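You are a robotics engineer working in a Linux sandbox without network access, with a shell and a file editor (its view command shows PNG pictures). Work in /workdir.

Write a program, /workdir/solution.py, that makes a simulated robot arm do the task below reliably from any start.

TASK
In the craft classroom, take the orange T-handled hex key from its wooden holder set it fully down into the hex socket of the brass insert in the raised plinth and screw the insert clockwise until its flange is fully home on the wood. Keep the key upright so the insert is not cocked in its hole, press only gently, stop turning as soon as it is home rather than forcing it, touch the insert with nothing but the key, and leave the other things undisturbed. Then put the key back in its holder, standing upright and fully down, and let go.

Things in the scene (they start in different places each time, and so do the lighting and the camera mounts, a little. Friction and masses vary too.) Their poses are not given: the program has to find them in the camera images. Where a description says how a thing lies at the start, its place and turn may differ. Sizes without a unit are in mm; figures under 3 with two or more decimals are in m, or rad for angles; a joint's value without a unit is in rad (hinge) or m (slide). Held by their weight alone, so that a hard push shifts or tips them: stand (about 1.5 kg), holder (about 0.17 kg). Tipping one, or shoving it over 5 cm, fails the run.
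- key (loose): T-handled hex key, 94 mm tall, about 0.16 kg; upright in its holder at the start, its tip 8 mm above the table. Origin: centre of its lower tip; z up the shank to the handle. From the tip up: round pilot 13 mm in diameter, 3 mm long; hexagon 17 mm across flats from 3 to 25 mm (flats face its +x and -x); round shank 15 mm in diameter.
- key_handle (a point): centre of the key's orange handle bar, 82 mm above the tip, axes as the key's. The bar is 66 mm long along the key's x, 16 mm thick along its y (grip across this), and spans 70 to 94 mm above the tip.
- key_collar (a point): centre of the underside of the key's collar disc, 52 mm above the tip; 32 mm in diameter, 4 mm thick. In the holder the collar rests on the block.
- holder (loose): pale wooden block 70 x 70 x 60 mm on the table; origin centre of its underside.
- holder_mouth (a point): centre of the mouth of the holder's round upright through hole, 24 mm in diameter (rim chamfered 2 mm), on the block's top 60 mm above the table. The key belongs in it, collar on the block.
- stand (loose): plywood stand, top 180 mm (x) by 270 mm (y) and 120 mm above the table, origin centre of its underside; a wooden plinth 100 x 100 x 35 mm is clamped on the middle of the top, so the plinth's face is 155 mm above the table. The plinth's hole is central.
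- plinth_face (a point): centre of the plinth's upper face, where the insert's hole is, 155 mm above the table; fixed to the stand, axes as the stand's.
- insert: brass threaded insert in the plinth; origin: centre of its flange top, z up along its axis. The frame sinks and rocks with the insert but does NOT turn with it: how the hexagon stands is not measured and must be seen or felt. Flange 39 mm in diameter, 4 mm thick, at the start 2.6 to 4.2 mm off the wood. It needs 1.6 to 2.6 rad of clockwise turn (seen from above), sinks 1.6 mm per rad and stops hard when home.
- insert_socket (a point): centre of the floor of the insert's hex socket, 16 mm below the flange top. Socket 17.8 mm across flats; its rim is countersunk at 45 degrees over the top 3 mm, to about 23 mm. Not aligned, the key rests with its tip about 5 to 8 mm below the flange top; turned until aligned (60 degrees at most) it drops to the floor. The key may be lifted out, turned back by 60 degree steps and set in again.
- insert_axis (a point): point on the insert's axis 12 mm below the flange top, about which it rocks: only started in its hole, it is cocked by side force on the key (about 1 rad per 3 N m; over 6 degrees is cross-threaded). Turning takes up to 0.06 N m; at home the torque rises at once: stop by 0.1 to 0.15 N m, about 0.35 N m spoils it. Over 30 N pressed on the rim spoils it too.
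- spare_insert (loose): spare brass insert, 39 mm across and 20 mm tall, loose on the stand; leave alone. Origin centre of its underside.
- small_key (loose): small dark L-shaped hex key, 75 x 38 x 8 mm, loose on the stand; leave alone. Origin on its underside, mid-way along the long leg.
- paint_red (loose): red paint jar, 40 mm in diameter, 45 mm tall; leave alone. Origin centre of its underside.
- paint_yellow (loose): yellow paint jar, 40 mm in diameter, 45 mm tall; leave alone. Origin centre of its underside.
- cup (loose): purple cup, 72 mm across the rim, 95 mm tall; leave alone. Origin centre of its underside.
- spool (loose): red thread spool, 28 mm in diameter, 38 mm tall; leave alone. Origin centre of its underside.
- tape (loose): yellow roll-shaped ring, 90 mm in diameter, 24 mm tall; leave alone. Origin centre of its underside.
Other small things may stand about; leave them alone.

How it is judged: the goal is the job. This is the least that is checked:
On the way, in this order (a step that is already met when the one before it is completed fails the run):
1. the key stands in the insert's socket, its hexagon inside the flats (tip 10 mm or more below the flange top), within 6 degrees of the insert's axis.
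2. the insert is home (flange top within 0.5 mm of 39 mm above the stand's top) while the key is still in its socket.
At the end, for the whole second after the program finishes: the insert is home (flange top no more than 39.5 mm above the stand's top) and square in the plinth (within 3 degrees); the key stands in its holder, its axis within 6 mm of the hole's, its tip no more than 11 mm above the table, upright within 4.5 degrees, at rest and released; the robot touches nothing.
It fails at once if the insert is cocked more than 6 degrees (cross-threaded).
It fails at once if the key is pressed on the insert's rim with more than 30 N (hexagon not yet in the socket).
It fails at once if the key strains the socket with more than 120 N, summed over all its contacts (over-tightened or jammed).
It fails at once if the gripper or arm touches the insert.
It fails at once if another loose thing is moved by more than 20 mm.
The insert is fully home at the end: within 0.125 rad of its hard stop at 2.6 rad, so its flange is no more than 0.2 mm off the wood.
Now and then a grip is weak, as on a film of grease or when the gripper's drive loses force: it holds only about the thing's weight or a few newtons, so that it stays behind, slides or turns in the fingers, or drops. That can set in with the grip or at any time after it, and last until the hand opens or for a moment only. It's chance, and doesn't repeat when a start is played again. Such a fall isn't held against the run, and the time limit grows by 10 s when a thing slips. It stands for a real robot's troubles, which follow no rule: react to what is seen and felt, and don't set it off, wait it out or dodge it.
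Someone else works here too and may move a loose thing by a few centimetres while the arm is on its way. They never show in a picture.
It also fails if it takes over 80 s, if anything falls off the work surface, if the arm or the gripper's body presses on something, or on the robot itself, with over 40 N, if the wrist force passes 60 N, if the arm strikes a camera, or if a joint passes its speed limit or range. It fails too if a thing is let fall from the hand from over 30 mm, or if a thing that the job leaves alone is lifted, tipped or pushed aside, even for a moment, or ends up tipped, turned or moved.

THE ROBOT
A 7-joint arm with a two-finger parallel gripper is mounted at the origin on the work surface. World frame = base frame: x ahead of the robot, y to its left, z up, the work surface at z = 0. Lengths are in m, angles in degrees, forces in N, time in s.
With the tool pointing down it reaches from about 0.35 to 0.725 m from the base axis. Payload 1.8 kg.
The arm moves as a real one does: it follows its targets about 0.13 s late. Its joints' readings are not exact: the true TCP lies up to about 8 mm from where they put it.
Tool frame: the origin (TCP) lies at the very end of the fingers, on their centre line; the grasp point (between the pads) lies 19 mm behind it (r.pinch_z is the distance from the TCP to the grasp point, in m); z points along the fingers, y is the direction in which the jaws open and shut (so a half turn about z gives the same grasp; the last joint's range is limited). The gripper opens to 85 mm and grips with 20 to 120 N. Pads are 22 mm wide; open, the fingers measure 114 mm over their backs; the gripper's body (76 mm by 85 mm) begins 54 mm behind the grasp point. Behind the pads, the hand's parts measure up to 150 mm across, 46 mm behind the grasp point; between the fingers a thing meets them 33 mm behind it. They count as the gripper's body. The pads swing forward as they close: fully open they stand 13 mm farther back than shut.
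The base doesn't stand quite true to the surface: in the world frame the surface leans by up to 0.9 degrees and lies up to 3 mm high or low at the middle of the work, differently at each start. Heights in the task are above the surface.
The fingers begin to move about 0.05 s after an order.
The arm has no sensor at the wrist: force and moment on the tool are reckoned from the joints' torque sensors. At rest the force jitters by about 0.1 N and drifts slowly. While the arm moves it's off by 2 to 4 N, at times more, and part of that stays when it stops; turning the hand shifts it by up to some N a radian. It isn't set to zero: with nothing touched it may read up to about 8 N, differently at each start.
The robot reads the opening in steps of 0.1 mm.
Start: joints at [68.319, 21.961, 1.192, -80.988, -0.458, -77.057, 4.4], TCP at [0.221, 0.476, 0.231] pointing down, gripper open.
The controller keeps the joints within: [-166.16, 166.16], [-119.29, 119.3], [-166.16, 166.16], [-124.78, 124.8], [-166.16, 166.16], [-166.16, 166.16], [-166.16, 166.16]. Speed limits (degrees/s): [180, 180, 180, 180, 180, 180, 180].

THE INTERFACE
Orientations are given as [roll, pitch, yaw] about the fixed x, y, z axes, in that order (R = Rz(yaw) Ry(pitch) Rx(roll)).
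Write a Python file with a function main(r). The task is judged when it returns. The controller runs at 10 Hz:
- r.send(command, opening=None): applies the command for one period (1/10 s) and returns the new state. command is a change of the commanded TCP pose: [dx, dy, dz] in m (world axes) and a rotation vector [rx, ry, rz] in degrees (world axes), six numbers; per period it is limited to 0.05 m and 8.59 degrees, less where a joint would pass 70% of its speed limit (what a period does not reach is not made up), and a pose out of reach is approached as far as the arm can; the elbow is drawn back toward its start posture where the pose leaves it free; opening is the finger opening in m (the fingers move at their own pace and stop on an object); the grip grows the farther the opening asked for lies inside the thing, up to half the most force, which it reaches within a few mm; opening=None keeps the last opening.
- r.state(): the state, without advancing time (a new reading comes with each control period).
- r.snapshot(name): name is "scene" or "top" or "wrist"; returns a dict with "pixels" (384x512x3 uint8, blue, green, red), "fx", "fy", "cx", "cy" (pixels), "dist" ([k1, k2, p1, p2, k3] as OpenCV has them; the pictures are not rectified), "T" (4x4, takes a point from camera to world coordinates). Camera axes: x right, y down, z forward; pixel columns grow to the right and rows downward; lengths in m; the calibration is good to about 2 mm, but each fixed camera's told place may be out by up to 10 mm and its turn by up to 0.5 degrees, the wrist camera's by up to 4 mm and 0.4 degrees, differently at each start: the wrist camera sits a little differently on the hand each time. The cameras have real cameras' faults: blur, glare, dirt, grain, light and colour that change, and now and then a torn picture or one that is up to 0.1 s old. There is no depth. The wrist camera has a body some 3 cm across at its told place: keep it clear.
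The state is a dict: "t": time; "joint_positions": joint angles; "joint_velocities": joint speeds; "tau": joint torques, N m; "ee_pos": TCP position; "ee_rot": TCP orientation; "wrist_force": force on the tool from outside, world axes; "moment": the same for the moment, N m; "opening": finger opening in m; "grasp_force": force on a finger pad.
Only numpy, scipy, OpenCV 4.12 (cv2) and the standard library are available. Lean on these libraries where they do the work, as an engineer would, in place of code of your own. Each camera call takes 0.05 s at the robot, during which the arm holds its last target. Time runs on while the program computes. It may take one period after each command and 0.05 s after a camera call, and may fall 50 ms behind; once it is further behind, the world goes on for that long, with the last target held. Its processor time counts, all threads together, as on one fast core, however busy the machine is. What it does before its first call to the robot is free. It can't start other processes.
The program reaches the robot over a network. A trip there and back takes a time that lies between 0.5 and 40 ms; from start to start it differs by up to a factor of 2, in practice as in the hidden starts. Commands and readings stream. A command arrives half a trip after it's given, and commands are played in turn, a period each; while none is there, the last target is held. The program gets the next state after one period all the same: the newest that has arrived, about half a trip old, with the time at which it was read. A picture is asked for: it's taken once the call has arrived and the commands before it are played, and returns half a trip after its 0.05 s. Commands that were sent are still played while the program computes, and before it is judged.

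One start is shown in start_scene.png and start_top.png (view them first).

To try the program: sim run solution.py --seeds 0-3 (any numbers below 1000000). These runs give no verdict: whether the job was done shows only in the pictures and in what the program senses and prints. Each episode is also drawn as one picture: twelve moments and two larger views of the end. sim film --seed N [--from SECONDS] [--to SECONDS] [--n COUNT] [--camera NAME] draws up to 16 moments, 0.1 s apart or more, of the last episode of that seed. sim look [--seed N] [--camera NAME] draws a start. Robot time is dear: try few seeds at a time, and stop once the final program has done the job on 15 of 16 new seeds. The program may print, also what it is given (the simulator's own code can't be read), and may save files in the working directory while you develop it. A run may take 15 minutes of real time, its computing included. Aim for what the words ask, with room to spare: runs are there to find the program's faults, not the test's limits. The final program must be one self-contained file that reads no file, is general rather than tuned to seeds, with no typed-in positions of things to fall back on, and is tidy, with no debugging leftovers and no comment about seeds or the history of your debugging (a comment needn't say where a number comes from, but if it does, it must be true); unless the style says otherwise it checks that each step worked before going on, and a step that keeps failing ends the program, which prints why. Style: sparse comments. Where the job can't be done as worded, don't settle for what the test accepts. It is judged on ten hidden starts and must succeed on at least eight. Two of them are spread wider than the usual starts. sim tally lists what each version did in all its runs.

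View /workdir/start_scene.png

View /workdir/start_top.png

```bash
cd /workdir; ls -la; sim --help; sim run --help; sim look --help; sim film --help; nproc; python3 -c "import cv2,scipy;print(cv2.__version__,scipy.__version__)"; python3 -c "import matplotlib"
```

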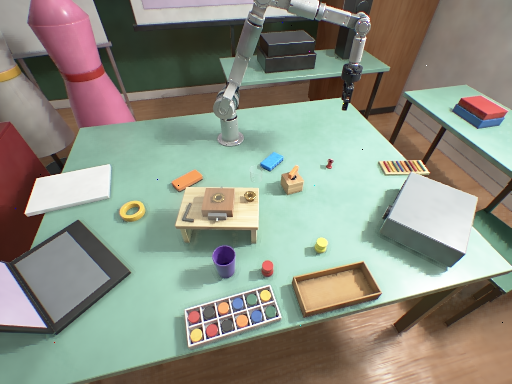

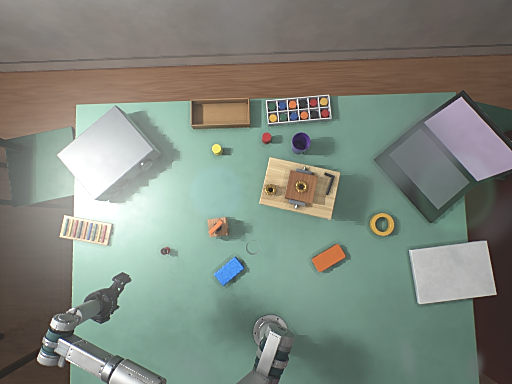

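```text
total 468
drwxr-xr-x  3 agent agent   4096 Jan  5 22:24 .
drwxr-xr-x 23 root  root    4096 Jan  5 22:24 ..
drwxr-xr-x  2 agent agent   4096 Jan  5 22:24 pics
-rw-r--r--  1 agent agent 244781 Jan  1  1970 start_scene.png
-rw-r--r--  1 agent agent 219676 Jan  1  1970 start_top.png
usage: sim [-h] {run,look,film,tally} ...

positional arguments:
  {run,look,film,tally}

options:
  -h, --help            show this help message and exit
usage: sim run [-h] [--seeds SEEDS] [--film] program

positional arguments:
  program

options:
  -h, --help     show this help message and exit
  --seeds SEEDS
  --film
usage: sim look [-h] [--seed SEED] [--camera CAMERA]

options:
  -h, --help       show this help message and exit
  --seed SEED
  --camera CAMERA
usage: sim film [-h] [--seed SEED] [--from START] [--to STOP] [--n N]
                [--camera CAMERA]

options:
  -h, --help       show this help message and exit
  --seed SEED
  --from START
  --to STOP
  --n N
  --camera CAMERA
4
4.12.0 1.16.1
Traceback (most recent call last):
  File "<string>", line 1, in <module>
    import matplotlib
ModuleNotFoundError: No module named 'matplotlib'
```

```bash
cd /workdir; for s in 1 2 3 4 5 6; do sim look --seed $s --camera top; done; sim look --seed 1 --camera wrist; ls pics; sim tally
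```

```text
picture: /workdir/pics/look_1.png
picture: /workdir/pics/look_2.png
picture: /workdir/pics/look_3.png
picture: /workdir/pics/look_4.png
picture: /workdir/pics/look_5.png
picture: /workdir/pics/look_6.png
picture: /workdir/pics/look_7.png
look_1.png
look_2.png
look_3.png
look_4.png
look_5.png
look_6.png
look_7.png
no runs yet
```

```bash
cd /workdir; cat > mont.py <<'E'
import sys,cv2,numpy as np
def mont(ims,cols):
    h=max(i.shape[0] for i in ims);w=max(i.shape[1] for i in ims)
    rows=(len(ims)+cols-1)//cols
    o=np.zeros((rows*h,cols*w,3),np.uint8)
    for k,i in enumerate(ims): o[k//cols*h:k//cols*h+i.shape[0],k%cols*w:k%cols*w+i.shape[1]]=i
    return o
if __name__=="__main__":
    cv2.imwrite(sys.argv[1],mont([cv2.imread(f) for f in sys.argv[3:]],int(sys.argv[2])))
E
python3 mont.py m.png 3 pics/look_[1-7].png; python3 -c "import cv2;print(cv2.imread('m.png').shape)"
```

View /workdir/m.png

```text
(1152, 1536, 3)
```

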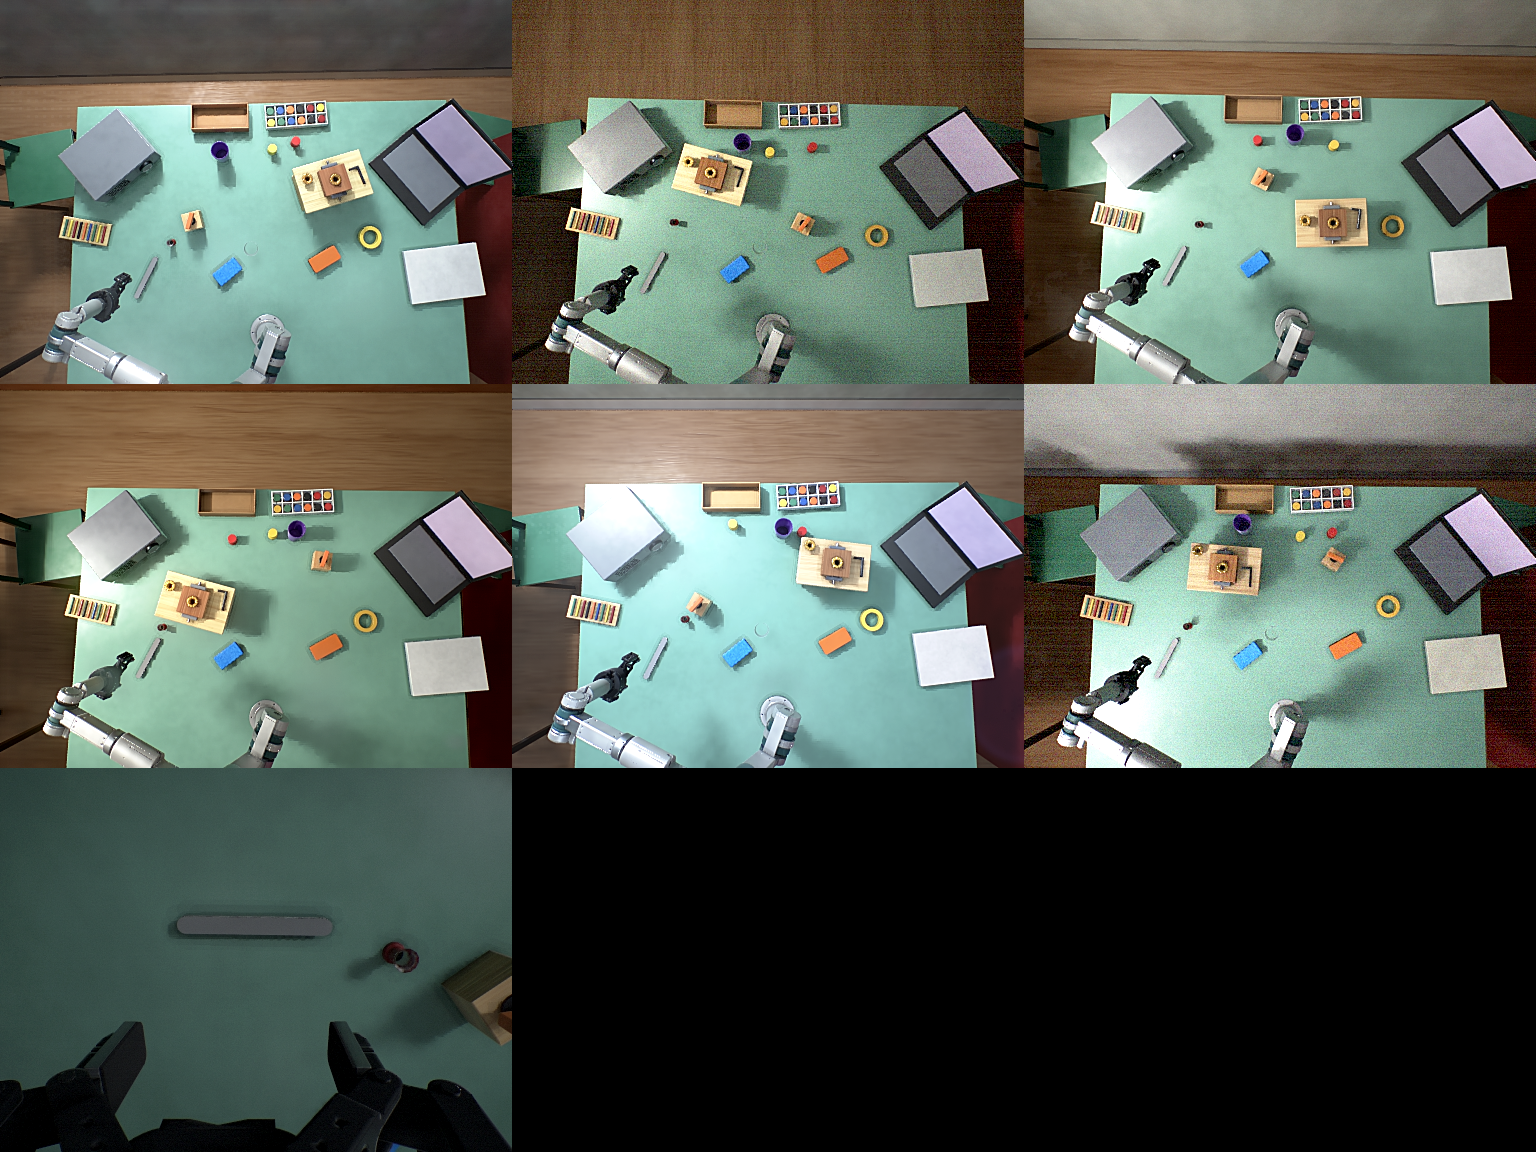

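```bash
cd /workdir; mkdir -p d; cat > p0.py <<'E'
import pickle,time,os,numpy as np
def main(r):
    np.set_printoptions(precision=4,suppress=True)
    s=r.state()
    d={n:r.snapshot(n) for n in("top","scene","wrist")}
    d['s']=s
    tag="%08x"%(hash(tuple(np.array(d['top']['T']).ravel()))&0xffffffff)
    print(tag,os.getcwd(),r.pinch_z,[a for a in dir(r) if a[0]!='_'])
    print(s)
    for n in("top","scene","wrist"): print(n,{k:(np.array(v)) for k,v in d[n].items() if k!='pixels'})
    pickle.dump(d,open('d/start_%s.pk'%tag,'wb'))
E
time sim run p0.py --seeds 0-1; ls d pics
```

```text
seed 0: ran (1.48 s)
  peaks (forces smoothed over 0.04 s; joint_speed as a share of its limit): {'wrist_N': 0.59, 'joint_speed': 0.02}
  printed:
    22d4e767 /workdir 0.0187 ['IKError', 'pinch_z', 'send', 'snapshot', 'state']
    {'t': 0.0, 'joint_positions': array([ 68.4673,  22.2922,   1.4906, -81.2124,  -0.0089, -76.9098,
             4.133 ]), 'joint_velocities': array([ 0.1415,  0.119 ,  0.2682, -0.0502,  2.3999,  0.1441,  0.0251]), 'tau': array([  0.4498, -19.3086,  -0.502 ,   7.5772,   0.0272,  -0.9168,
            -0.1178]), 'ee_pos': array([0.2148, 0.4784, 0.2264]), 'ee_rot': array([-179.4739,    0.4464,   65.7406]), 'wrist_force': array([ 2.1656,  2.0253, -3.256 ]), 'moment': array([ 0.2361, -0.4932, -0.1513]), 'grasp_force': 0.0, 'opening': 0.08542799999999999}
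    top {'fx': array(305.84), 'fy': array(305.84), 'cx': array(257.66), 'cy': array(196.94), 'dist': array([0., 0., 0., 0., 0.]), 'T': array([[-0.0102, -0.9964,  0.0843,  0.4399],
           [-0.9999,  0.0107,  0.0057,  0.0146],
           [-0.0065, -0.0843, -0.9964,  1.258 ],
           [ 0.    ,  0.    ,  0.    ,  1.    ]])}
    scene {'fx': array(264.2133), 'fy': array(264.2133), 'cx': array(255.5), 'cy': array(191.5), 'dist': array([-0.0033,  0.0014,  0.    ,  0.    ,  0.    ]), 'T': array([[ 0.2318,  0.7129, -0.6618,  1.1683],
           [ 0.9727, -0.1595,  0.1689, -0.1292],
           [ 0.0148, -0.6829, -0.7304,  0.8339],
           [ 0.    ,  0.    ,  0.    ,  1.    ]])}
    wrist {'fx': array(314.144), 'fy': array(313.744), 'cx': array(261.828), 'cy': array(194.684), 'dist': array([-0.0549,  0.0611, -0.    ,  0.001 , -0.0206]), 'T': array([[ 0.9112, -0.3908, -0.13  ,  0.2572],
           [-0.4118, -0.8702, -0.2704,  0.5432],
           [-0.0075,  0.2999, -0.9539,  0.3698],
           [ 0.    ,  0.    ,  0.    ,  1.    ]])}
seed 1: ran (1.5 s)
  peaks (forces smoothed over 0.04 s; joint_speed as a share of its limit): {'wrist_N': 0.75, 'joint_speed': 0.03}
  printed:
    7536eb7c /workdir 0.0187 ['IKError', 'pinch_z', 'send', 'snapshot', 'state']
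    {'t': 0.0, 'joint_positions': array([ 68.3935,  22.283 ,   1.4947, -80.9852,  -0.1151, -77.2065,
             4.6687]), 'joint_velocities': array([-1.8576,  0.2867,  0.2001,  0.415 ,  5.4697, -0.0382,  0.0721]), 'tau': array([  0.2874, -17.2497,  -0.1072,  11.6925,  -0.3433,   0.6336,
            -0.1489]), 'ee_pos': array([0.2159, 0.4779, 0.228 ]), 'ee_rot': array([-179.5847,    0.5028,   65.1591]), 'wrist_force': array([-0.2888, -3.4544, -0.8807]), 'moment': array([-0.1379,  0.0443, -0.1707]), 'grasp_force': 0.0, 'opening': 0.08542799999999999}
    top {'fx': array(305.84), 'fy': array(305.84), 'cx': array(257.66), 'cy': array(196.94), 'dist': array([0., 0., 0., 0., 0.]), 'T': array([[-0.02  , -0.9964,  0.0822,  0.433 ],
           [-0.9998,  0.0203,  0.0025,  0.0383],
           [-0.0042, -0.0822, -0.9966,  1.2745],
           [ 0.    ,  0.    ,  0.    ,  1.    ]])}
    scene {'fx': array(264.2133), 'fy': array(264.2133), 'cx': array(255.5), 'cy': array(191.5), 'dist': array([-0.0033,  0.0014,  0.    ,  0.    ,  0.    ]), 'T': array([[ 0.2695,  0.6797, -0.6822,  1.1824],
           [ 0.963 , -0.1864,  0.1947, -0.1419],
           [ 0.0051, -0.7094, -0.7048,  0.7825],
           [ 0.    ,  0.    ,  0.    ,  1.    ]])}
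    wrist {'fx': array(314.144), 'fy': array(313.744), 'cx': array(261.828), 'cy': array(194.684), 'dist': array([-0.0549,  0.0611, -0.    ,  0.001 , -0.0206]), 'T': array([[ 0.9073, -0.3986, -0.1339,  0.2576],
           [-0.4204, -0.8662, -0.2702,  0.543 ],
           [-0.0083,  0.3015, -0.9534,  0.371 ],
           [ 0.    ,  0.    ,  0.    ,  1.    ]])}
2 run
d:
start_22d4e767.pk
start_7536eb7c.pk

pics:
look_1.png
look_2.png
look_3.png
look_4.png
look_5.png
look_6.png
look_7.png

real	0m4.459s
user	0m0.024s
sys	0m0.008s
```

```bash
cd /workdir; mkdir -p tops; time (for s in $(seq 0 39); do f=$(sim look --seed $s --camera top | awk '{print $2}'); mv $f tops/$s.png; done); python3 -c "
import cv2
from mont import mont
cv2.imwrite('m.png',mont([cv2.resize(cv2.imread(f'tops/{s}.png')[110:290,130:400],None,fx=1.5,fy=1.5,interpolation=cv2.INTER_CUBIC) for s in range(7,37)],5))"
```

View /workdir/m.png

```text

real	1m13.413s
user	0m1.024s
sys	0m0.317s
```

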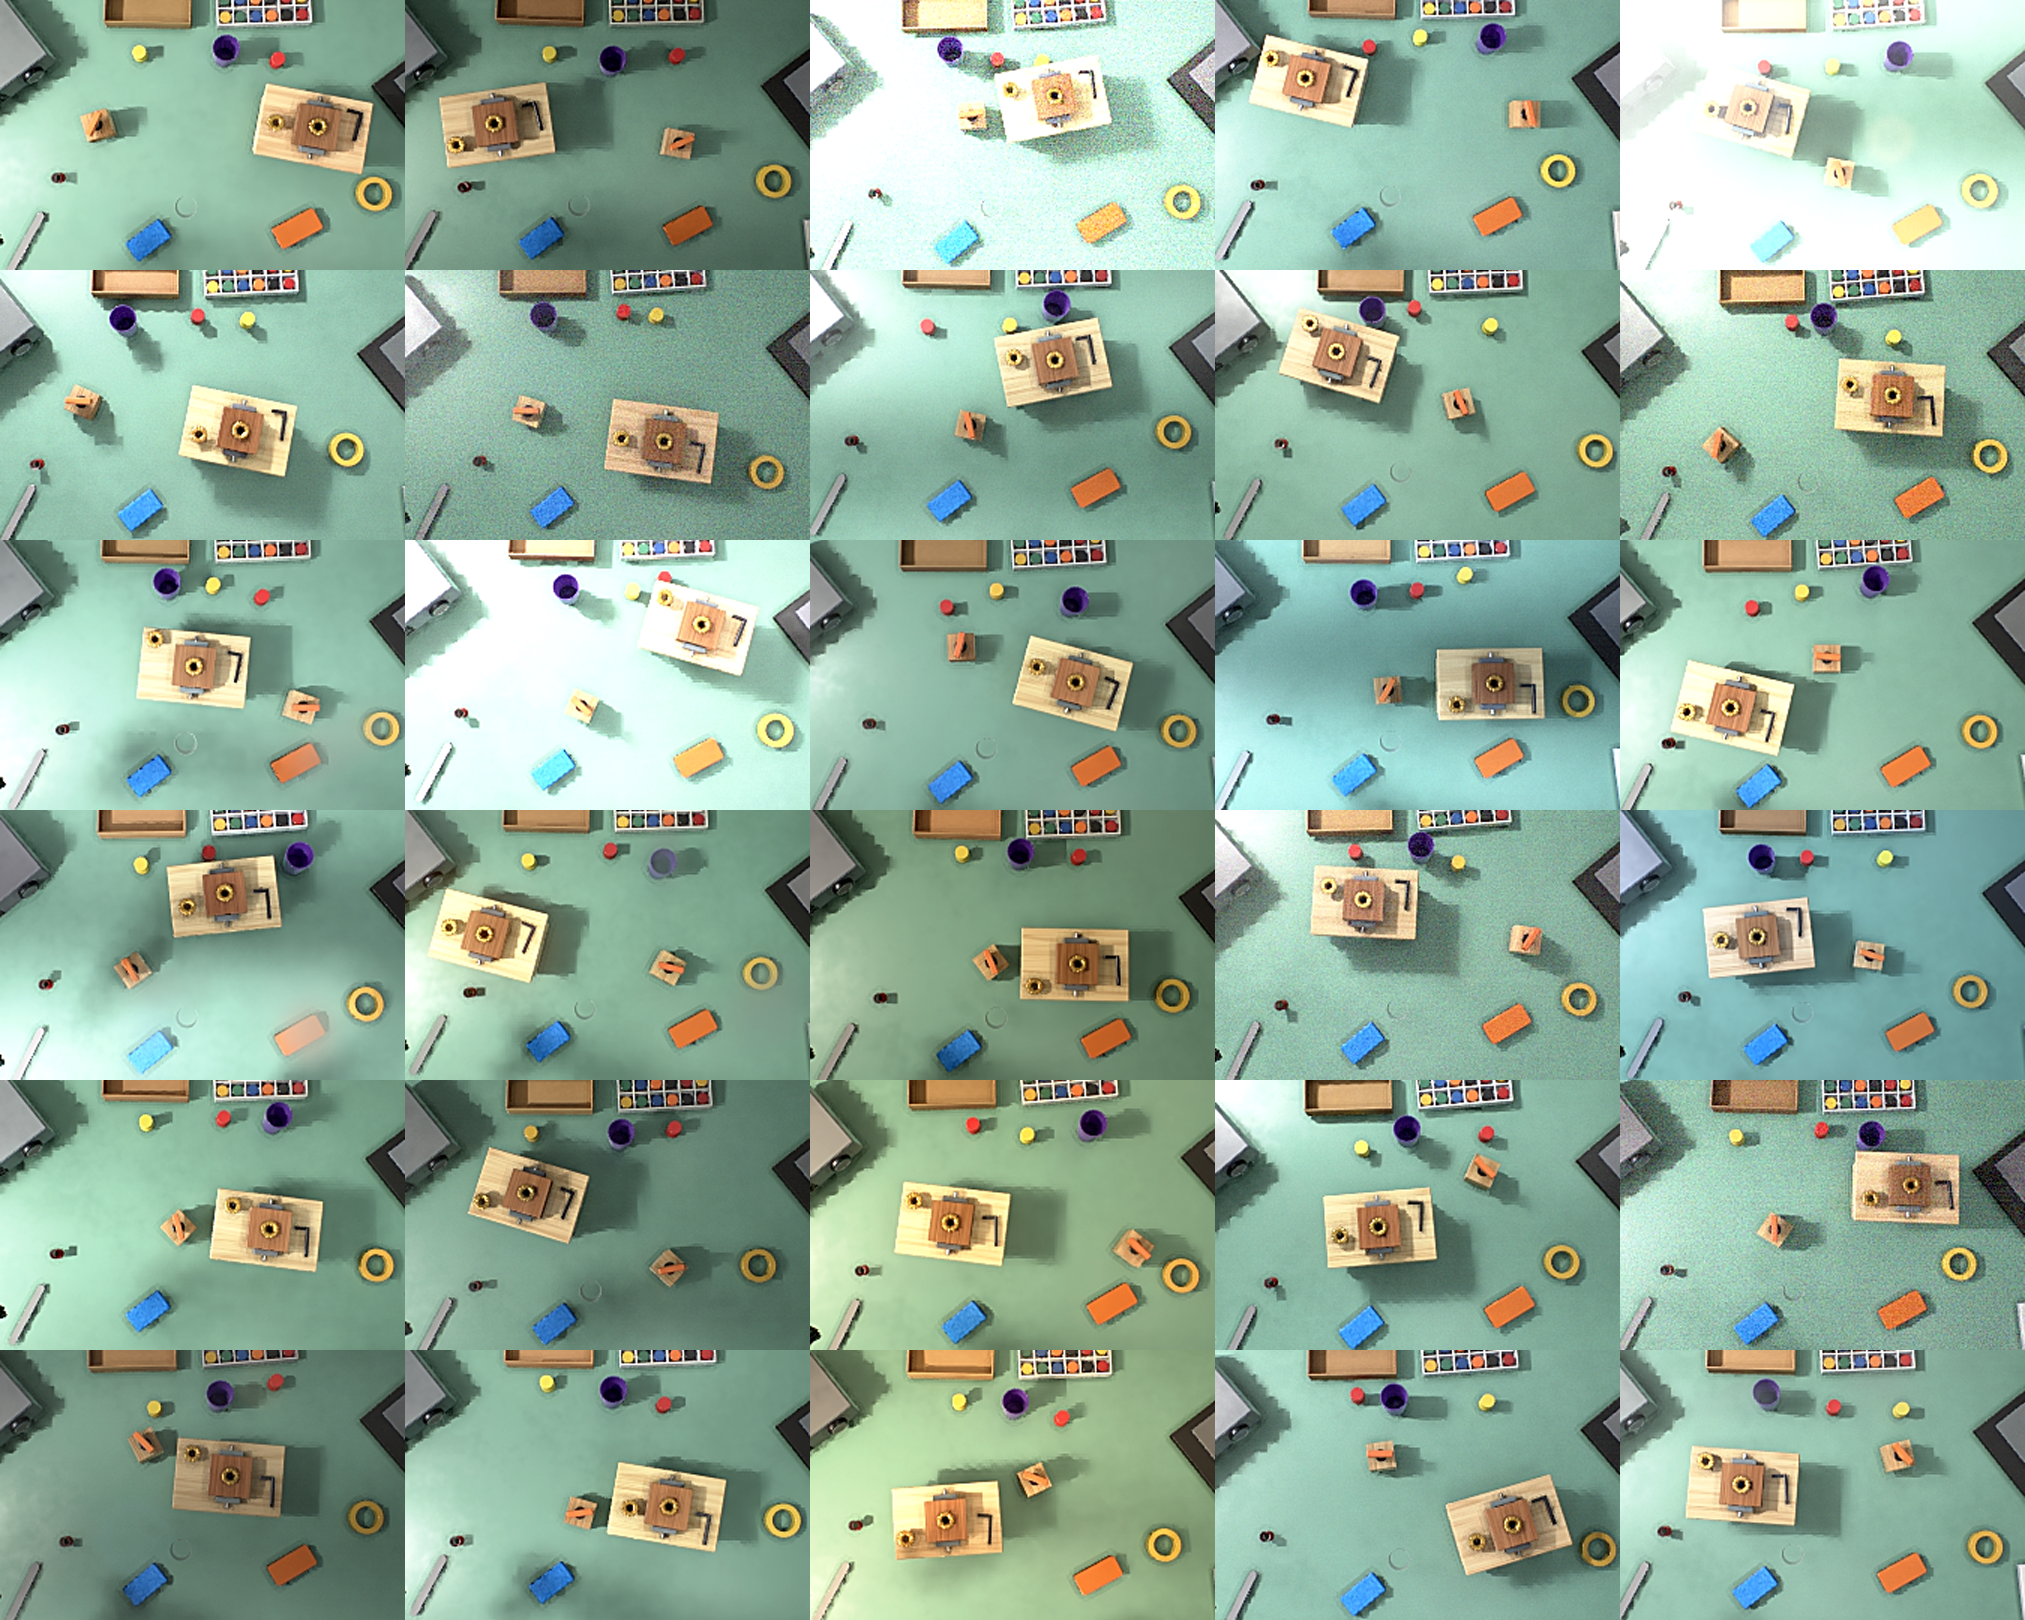

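```bash
cd /workdir; cat > coarse.py <<'E'
import cv2
import numpy as np
from scipy.spatial.transform import Rotation

PLINTH_Z = 0.155
HOLDER_Z = 0.060

class View:
    def __init__(self, shot, pose=None):
        self.pixels = np.asarray(shot["pixels"])
        self.K = np.array([[shot["fx"], 0, shot["cx"]], [0, shot["fy"], shot["cy"]], [0, 0, 1.0]])
        self.dist = np.asarray(shot["dist"], float)
        self.T = np.asarray(shot["T"] if pose is None else pose, float)

    def plan(self, corner, size, step):
        """The picture as seen on a level plane: pixel (col, row) lies at corner + step * (col, row)."""
        to_cam = np.linalg.inv(self.T)
        H = np.column_stack([to_cam[:3, 0] * step, to_cam[:3, 1] * step, to_cam[:3] @ np.append(corner, 1)])
        maps = cv2.initUndistortRectifyMap(self.K, self.dist, np.linalg.inv(H), np.eye(3), size, cv2.CV_32FC1)
        return cv2.remap(self.pixels, *maps, cv2.INTER_LINEAR, borderMode=cv2.BORDER_REPLICATE)

def tones(bgr):
    """Brightness, redness and yellowness."""
    b, g, r = np.moveaxis(np.log(np.asarray(bgr, np.float32) + 20), -1, 0)
    return np.stack([(b + g + r) / 3, r - g, (r + g) / 2 - b], -1)

def rot2(a):
    return np.array([[np.cos(a), -np.sin(a)], [np.sin(a), np.cos(a)]])

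def box(length, width, angle=0.0):
    return np.array([[1, 1], [-1, 1], [-1, -1], [1, -1]]) * [length / 2, width / 2] @ rot2(angle).T

def ring(diameter, n=36, angle=0.0):
    a = angle + np.arange(n) * 2 * np.pi / n
    return diameter / 2 * np.column_stack([np.cos(a), np.sin(a)])

def sketch(half, step, ground, layers):
    n = 2 * round(half / step) + 1
    img = np.full((4 * n, 4 * n, 3), ground, np.uint8)
    for outline, colour in layers:
        cv2.fillPoly(img, [np.round((outline / step * 4 + 2 * n - 0.5) * 16).astype(np.int32)], colour, shift=4)
    return tones(cv2.resize(img, (n, n), interpolation=cv2.INTER_AREA))

def match(view, centre, reach, step, sketches, weights, count=1):
    """Best places of the sketches within reach of centre, as (score, xy, index of the sketch)."""
    half = sketches[0].shape[0] // 2
    cells = np.round(np.broadcast_to(reach, 2) / step).astype(int)
    corner = np.asarray(centre) - np.append((cells + half) * step, 0)
    img = cv2.split(tones(view.plan(corner, tuple(2 * (cells + half) + 1), step)))
    scores = np.array([sum(w * cv2.matchTemplate(i, t, cv2.TM_CCOEFF_NORMED)
                           for w, i, t in zip(weights, img, cv2.split(s)) if w) for s in sketches])
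    best, found = scores.max(0), []
    for _ in range(count):
        _, score, _, (col, row) = cv2.minMaxLoc(best)
        found.append((score, centre[:2] + (np.array([col, row]) - cells) * step, scores[:, row, col].argmax()))
        cv2.circle(best, (col, row), round(0.06 / step), -1.0, -1)
    return found

TABLE, PLY, BROWN, BRASS, DARK, WOOD, ORANGE = ((160, 180, 130), (160, 205, 230), (85, 115, 170), (80, 170, 200),
                                                 (30, 40, 50), (120, 165, 205), (65, 120, 225))
WORK_CENTRE, WORK_REACH = (0.50, 0.0), (0.26, 0.46)

def survey(view):
    step = 0.005
    angles = np.radians(np.arange(0, 180, 12))
    stands = [sketch(0.15, step, TABLE, [(box(0.175, 0.262, a), PLY), (box(0.1, 0.1, a), BROWN),
                                         (ring(0.039), BRASS), (ring(0.02), DARK)]) for a in angles]
    s1, stand, k = match(view, np.append(WORK_CENTRE, 0.14), WORK_REACH, step, stands, (0.25, 0.5, 0.25))[0]
    step = 0.002
    plinth = sketch(0.045, step, PLY, [(box(0.1, 0.1, angles[k]), BROWN), (ring(0.039), BRASS), (ring(0.02), DARK)])
    s2, stand, _ = match(view, np.append(stand, 0.16), 0.025, step, [plinth], (0.5, 0.5, 0))[0]
    step = 0.005
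    blocks = [sketch(0.06, step, TABLE, [(box(0.072, 0.072, a), WOOD)]) for a in np.radians(np.arange(0, 90, 15))]
    holders = match(view, np.append(WORK_CENTRE, HOLDER_Z), WORK_REACH, step, blocks, (0, 0.6, 0.4), 8)
    holders = [h for h in holders if np.any(np.abs((h[1] - stand) @ rot2(angles[k])) > (0.11, 0.155))]
    return (s1,s2,stand,angles[k]), holders
E
cat > t1.py <<'E'
from coarse import *
import pickle,time
from mont import mont
d=pickle.load(open('d/start_22d4e767.pk','rb'))['top']
ims=[]
for s in range(40):
    d['pixels']=cv2.imread(f'tops/{s}.png');v=View(d)
    t=time.process_time();st,h=survey(v);t=time.process_time()-t
    print(s,round(t,2),np.round(st[:2],2),st[2].round(3),round(np.degrees(st[3])),h[0][1].round(3),[round(x[0],2) for x in h[:3]])
    im=v.pixels.copy()
    def pr(p):
        c=np.linalg.inv(v.T)@np.append(p,1);return tuple(np.round((v.K@c[:3]/c[2])[:2]).astype(int))
    cv2.circle(im,pr([*st[2],.16]),8,(255,0,0));cv2.circle(im,pr([*h[0][1],.06]),15,(0,0,255));cv2.circle(im,pr([*h[1][1],.06]),15,(0,0,0))
    ims.append(im[110:290,130:400])
cv2.imwrite('m.png',mont(ims,7))
E
python3 t1.py
```

View /workdir/m.png

```text
0 0.09 [0.75 0.6 ] [0.49  0.256] 168 [ 0.465 -0.065] [0.94, 0.64, 0.54]
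1 0.03 [0.72 0.63] [ 0.596 -0.259] 12 [0.45 0.28] [0.9, 0.64, 0.57]
2 0.03 [0.66 0.69] [0.625 0.239] 168 [ 0.435 -0.105] [0.9, 0.64, 0.58]
3 0.03 [0.83 0.76] [ 0.44 -0.16] 0 [0.615 0.1  ] [0.93, 0.56, 0.51]
4 0.03 [0.72 0.53] [0.462 0.259] 168 [ 0.62  -0.235] [0.9, 0.66, 0.57]
5 0.03 [0.7 0.8] [ 0.6   -0.222] 168 [0.455 0.305] [0.86, 0.64, 0.56]
6 0.03 [0.71 0.7 ] [0.584 0.238] 0 [ 0.625 -0.185] [0.89, 0.63, 0.55]
7 0.03 [0.78 0.77] [ 0.54 -0.28] 168 [0.56 0.27] [0.93, 0.66, 0.51]
8 0.03 [0.75 0.7 ] [0.553 0.27 ] 12 [ 0.505 -0.19 ] [0.91, 0.64, 0.59]
9 0.03 [0.6  0.57] [ 0.617 -0.106] 12 [0.58 0.1 ] [0.7, 0.62, 0.53]
10 0.03 [0.69 0.75] [0.663 0.268] 168 [ 0.585 -0.29 ] [0.89, 0.63, 0.59]
11 0.03 [0.47 0.62] [0.592 0.177] 168 [ 0.43 -0.05] [0.83, 0.61, 0.54]
12 0.03 [0.82 0.76] [ 0.462 -0.093] 168 [0.54 0.31] [0.89, 0.6, 0.5]
13 0.03 [0.81 0.74] [ 0.435 -0.138] 168 [0.515 0.2  ] [0.9, 0.54, 0.5]
14 0.03 [0.72 0.81] [ 0.632 -0.107] 12 [0.48  0.105] [0.91, 0.64, 0.59]
15 0.03 [0.64 0.72] [0.656 0.192] 168 [ 0.535 -0.115] [0.89, 0.65, 0.54]
16 0.03 [0.76 0.83] [ 0.546 -0.171] 0 [0.43 0.26] [0.91, 0.64, 0.54]
17 0.03 [0.77 0.77] [0.543 0.017] 168 [ 0.445 -0.265] [0.87, 0.7, 0.52]
18 0.03 [0.65 0.67] [ 0.645 -0.233] 156 [0.45 0.06] [0.74, 0.63, 0.56]
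19 0.03 [0.81 0.76] [ 0.503 -0.155] 168 [0.605 0.13 ] [0.94, 0.63, 0.58]
20 0.03 [0.78 0.76] [ 0.502 -0.187] 0 [0.49 0.07] [0.9, 0.63, 0.59]
21 0.03 [0.74 0.75] [0.448 0.217] 168 [ 0.575 -0.02 ] [0.94, 0.63, 0.59]
22 0.03 [0.71 0.81] [ 0.648 -0.058] 0 [0.465 0.18 ] [0.89, 0.73, 0.51]
23 0.03 [0.69 0.52] [0.552 0.293] 168 [ 0.47  -0.165] [0.9, 0.63, 0.6]
24 0.03 [0.79 0.76] [ 0.477 -0.158] 0 [0.485 0.05 ] [0.91, 0.65, 0.58]
25 0.03 [0.64 0.82] [0.634 0.127] 0 [ 0.54 -0.29] [0.88, 0.63, 0.58]
26 0.03 [0.79 0.81] [0.545 0.153] 0 [ 0.5  -0.13] [0.89, 0.64, 0.59]
27 0.03 [0.79 0.77] [ 0.487 -0.163] 168 [0.5   0.055] [0.94, 0.62, 0.48]
28 0.03 [0.76 0.69] [0.577 0.192] 168 [ 0.39  -0.165] [0.92, 0.58, 0.49]
29 0.03 [0.76 0.7 ] [0.507 0.147] 168 [ 0.44  -0.325] [0.87, 0.64, 0.54]
30 0.03 [0.8  0.83] [0.497 0.09 ] 0 [ 0.645 -0.18 ] [0.91, 0.64, 0.54]
31 0.03 [0.72 0.47] [ 0.592 -0.217] 0 [0.495 0.12 ] [0.89, 0.64, 0.62]
32 0.03 [0.79 0.85] [ 0.543 -0.07 ] 0 [0.64  0.145] [0.89, 0.63, 0.56]
33 0.03 [0.82 0.8 ] [ 0.47 -0.15] 168 [0.46  0.065] [0.94, 0.54, 0.49]
34 0.03 [0.74 0.77] [0.44  0.159] 0 [ 0.545 -0.06 ] [0.91, 0.64, 0.61]
35 0.03 [0.78 0.77] [ 0.427 -0.228] 12 [0.61 0.09] [0.89, 0.52, 0.47]
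36 0.03 [0.77 0.79] [0.527 0.192] 0 [ 0.605 -0.205] [0.91, 0.64, 0.61]
37 0.03 [0.72 0.71] [ 0.464 -0.302] 12 [0.61 0.22] [0.82, 0.52, 0.46]
38 0.03 [0.79 0.79] [0.487 0.069] 0 [ 0.505 -0.335] [0.88, 0.64, 0.58]
39 0.03 [0.74 0.71] [ 0.595 -0.215] 168 [0.655 0.235] [0.86, 0.71, 0.59]
```

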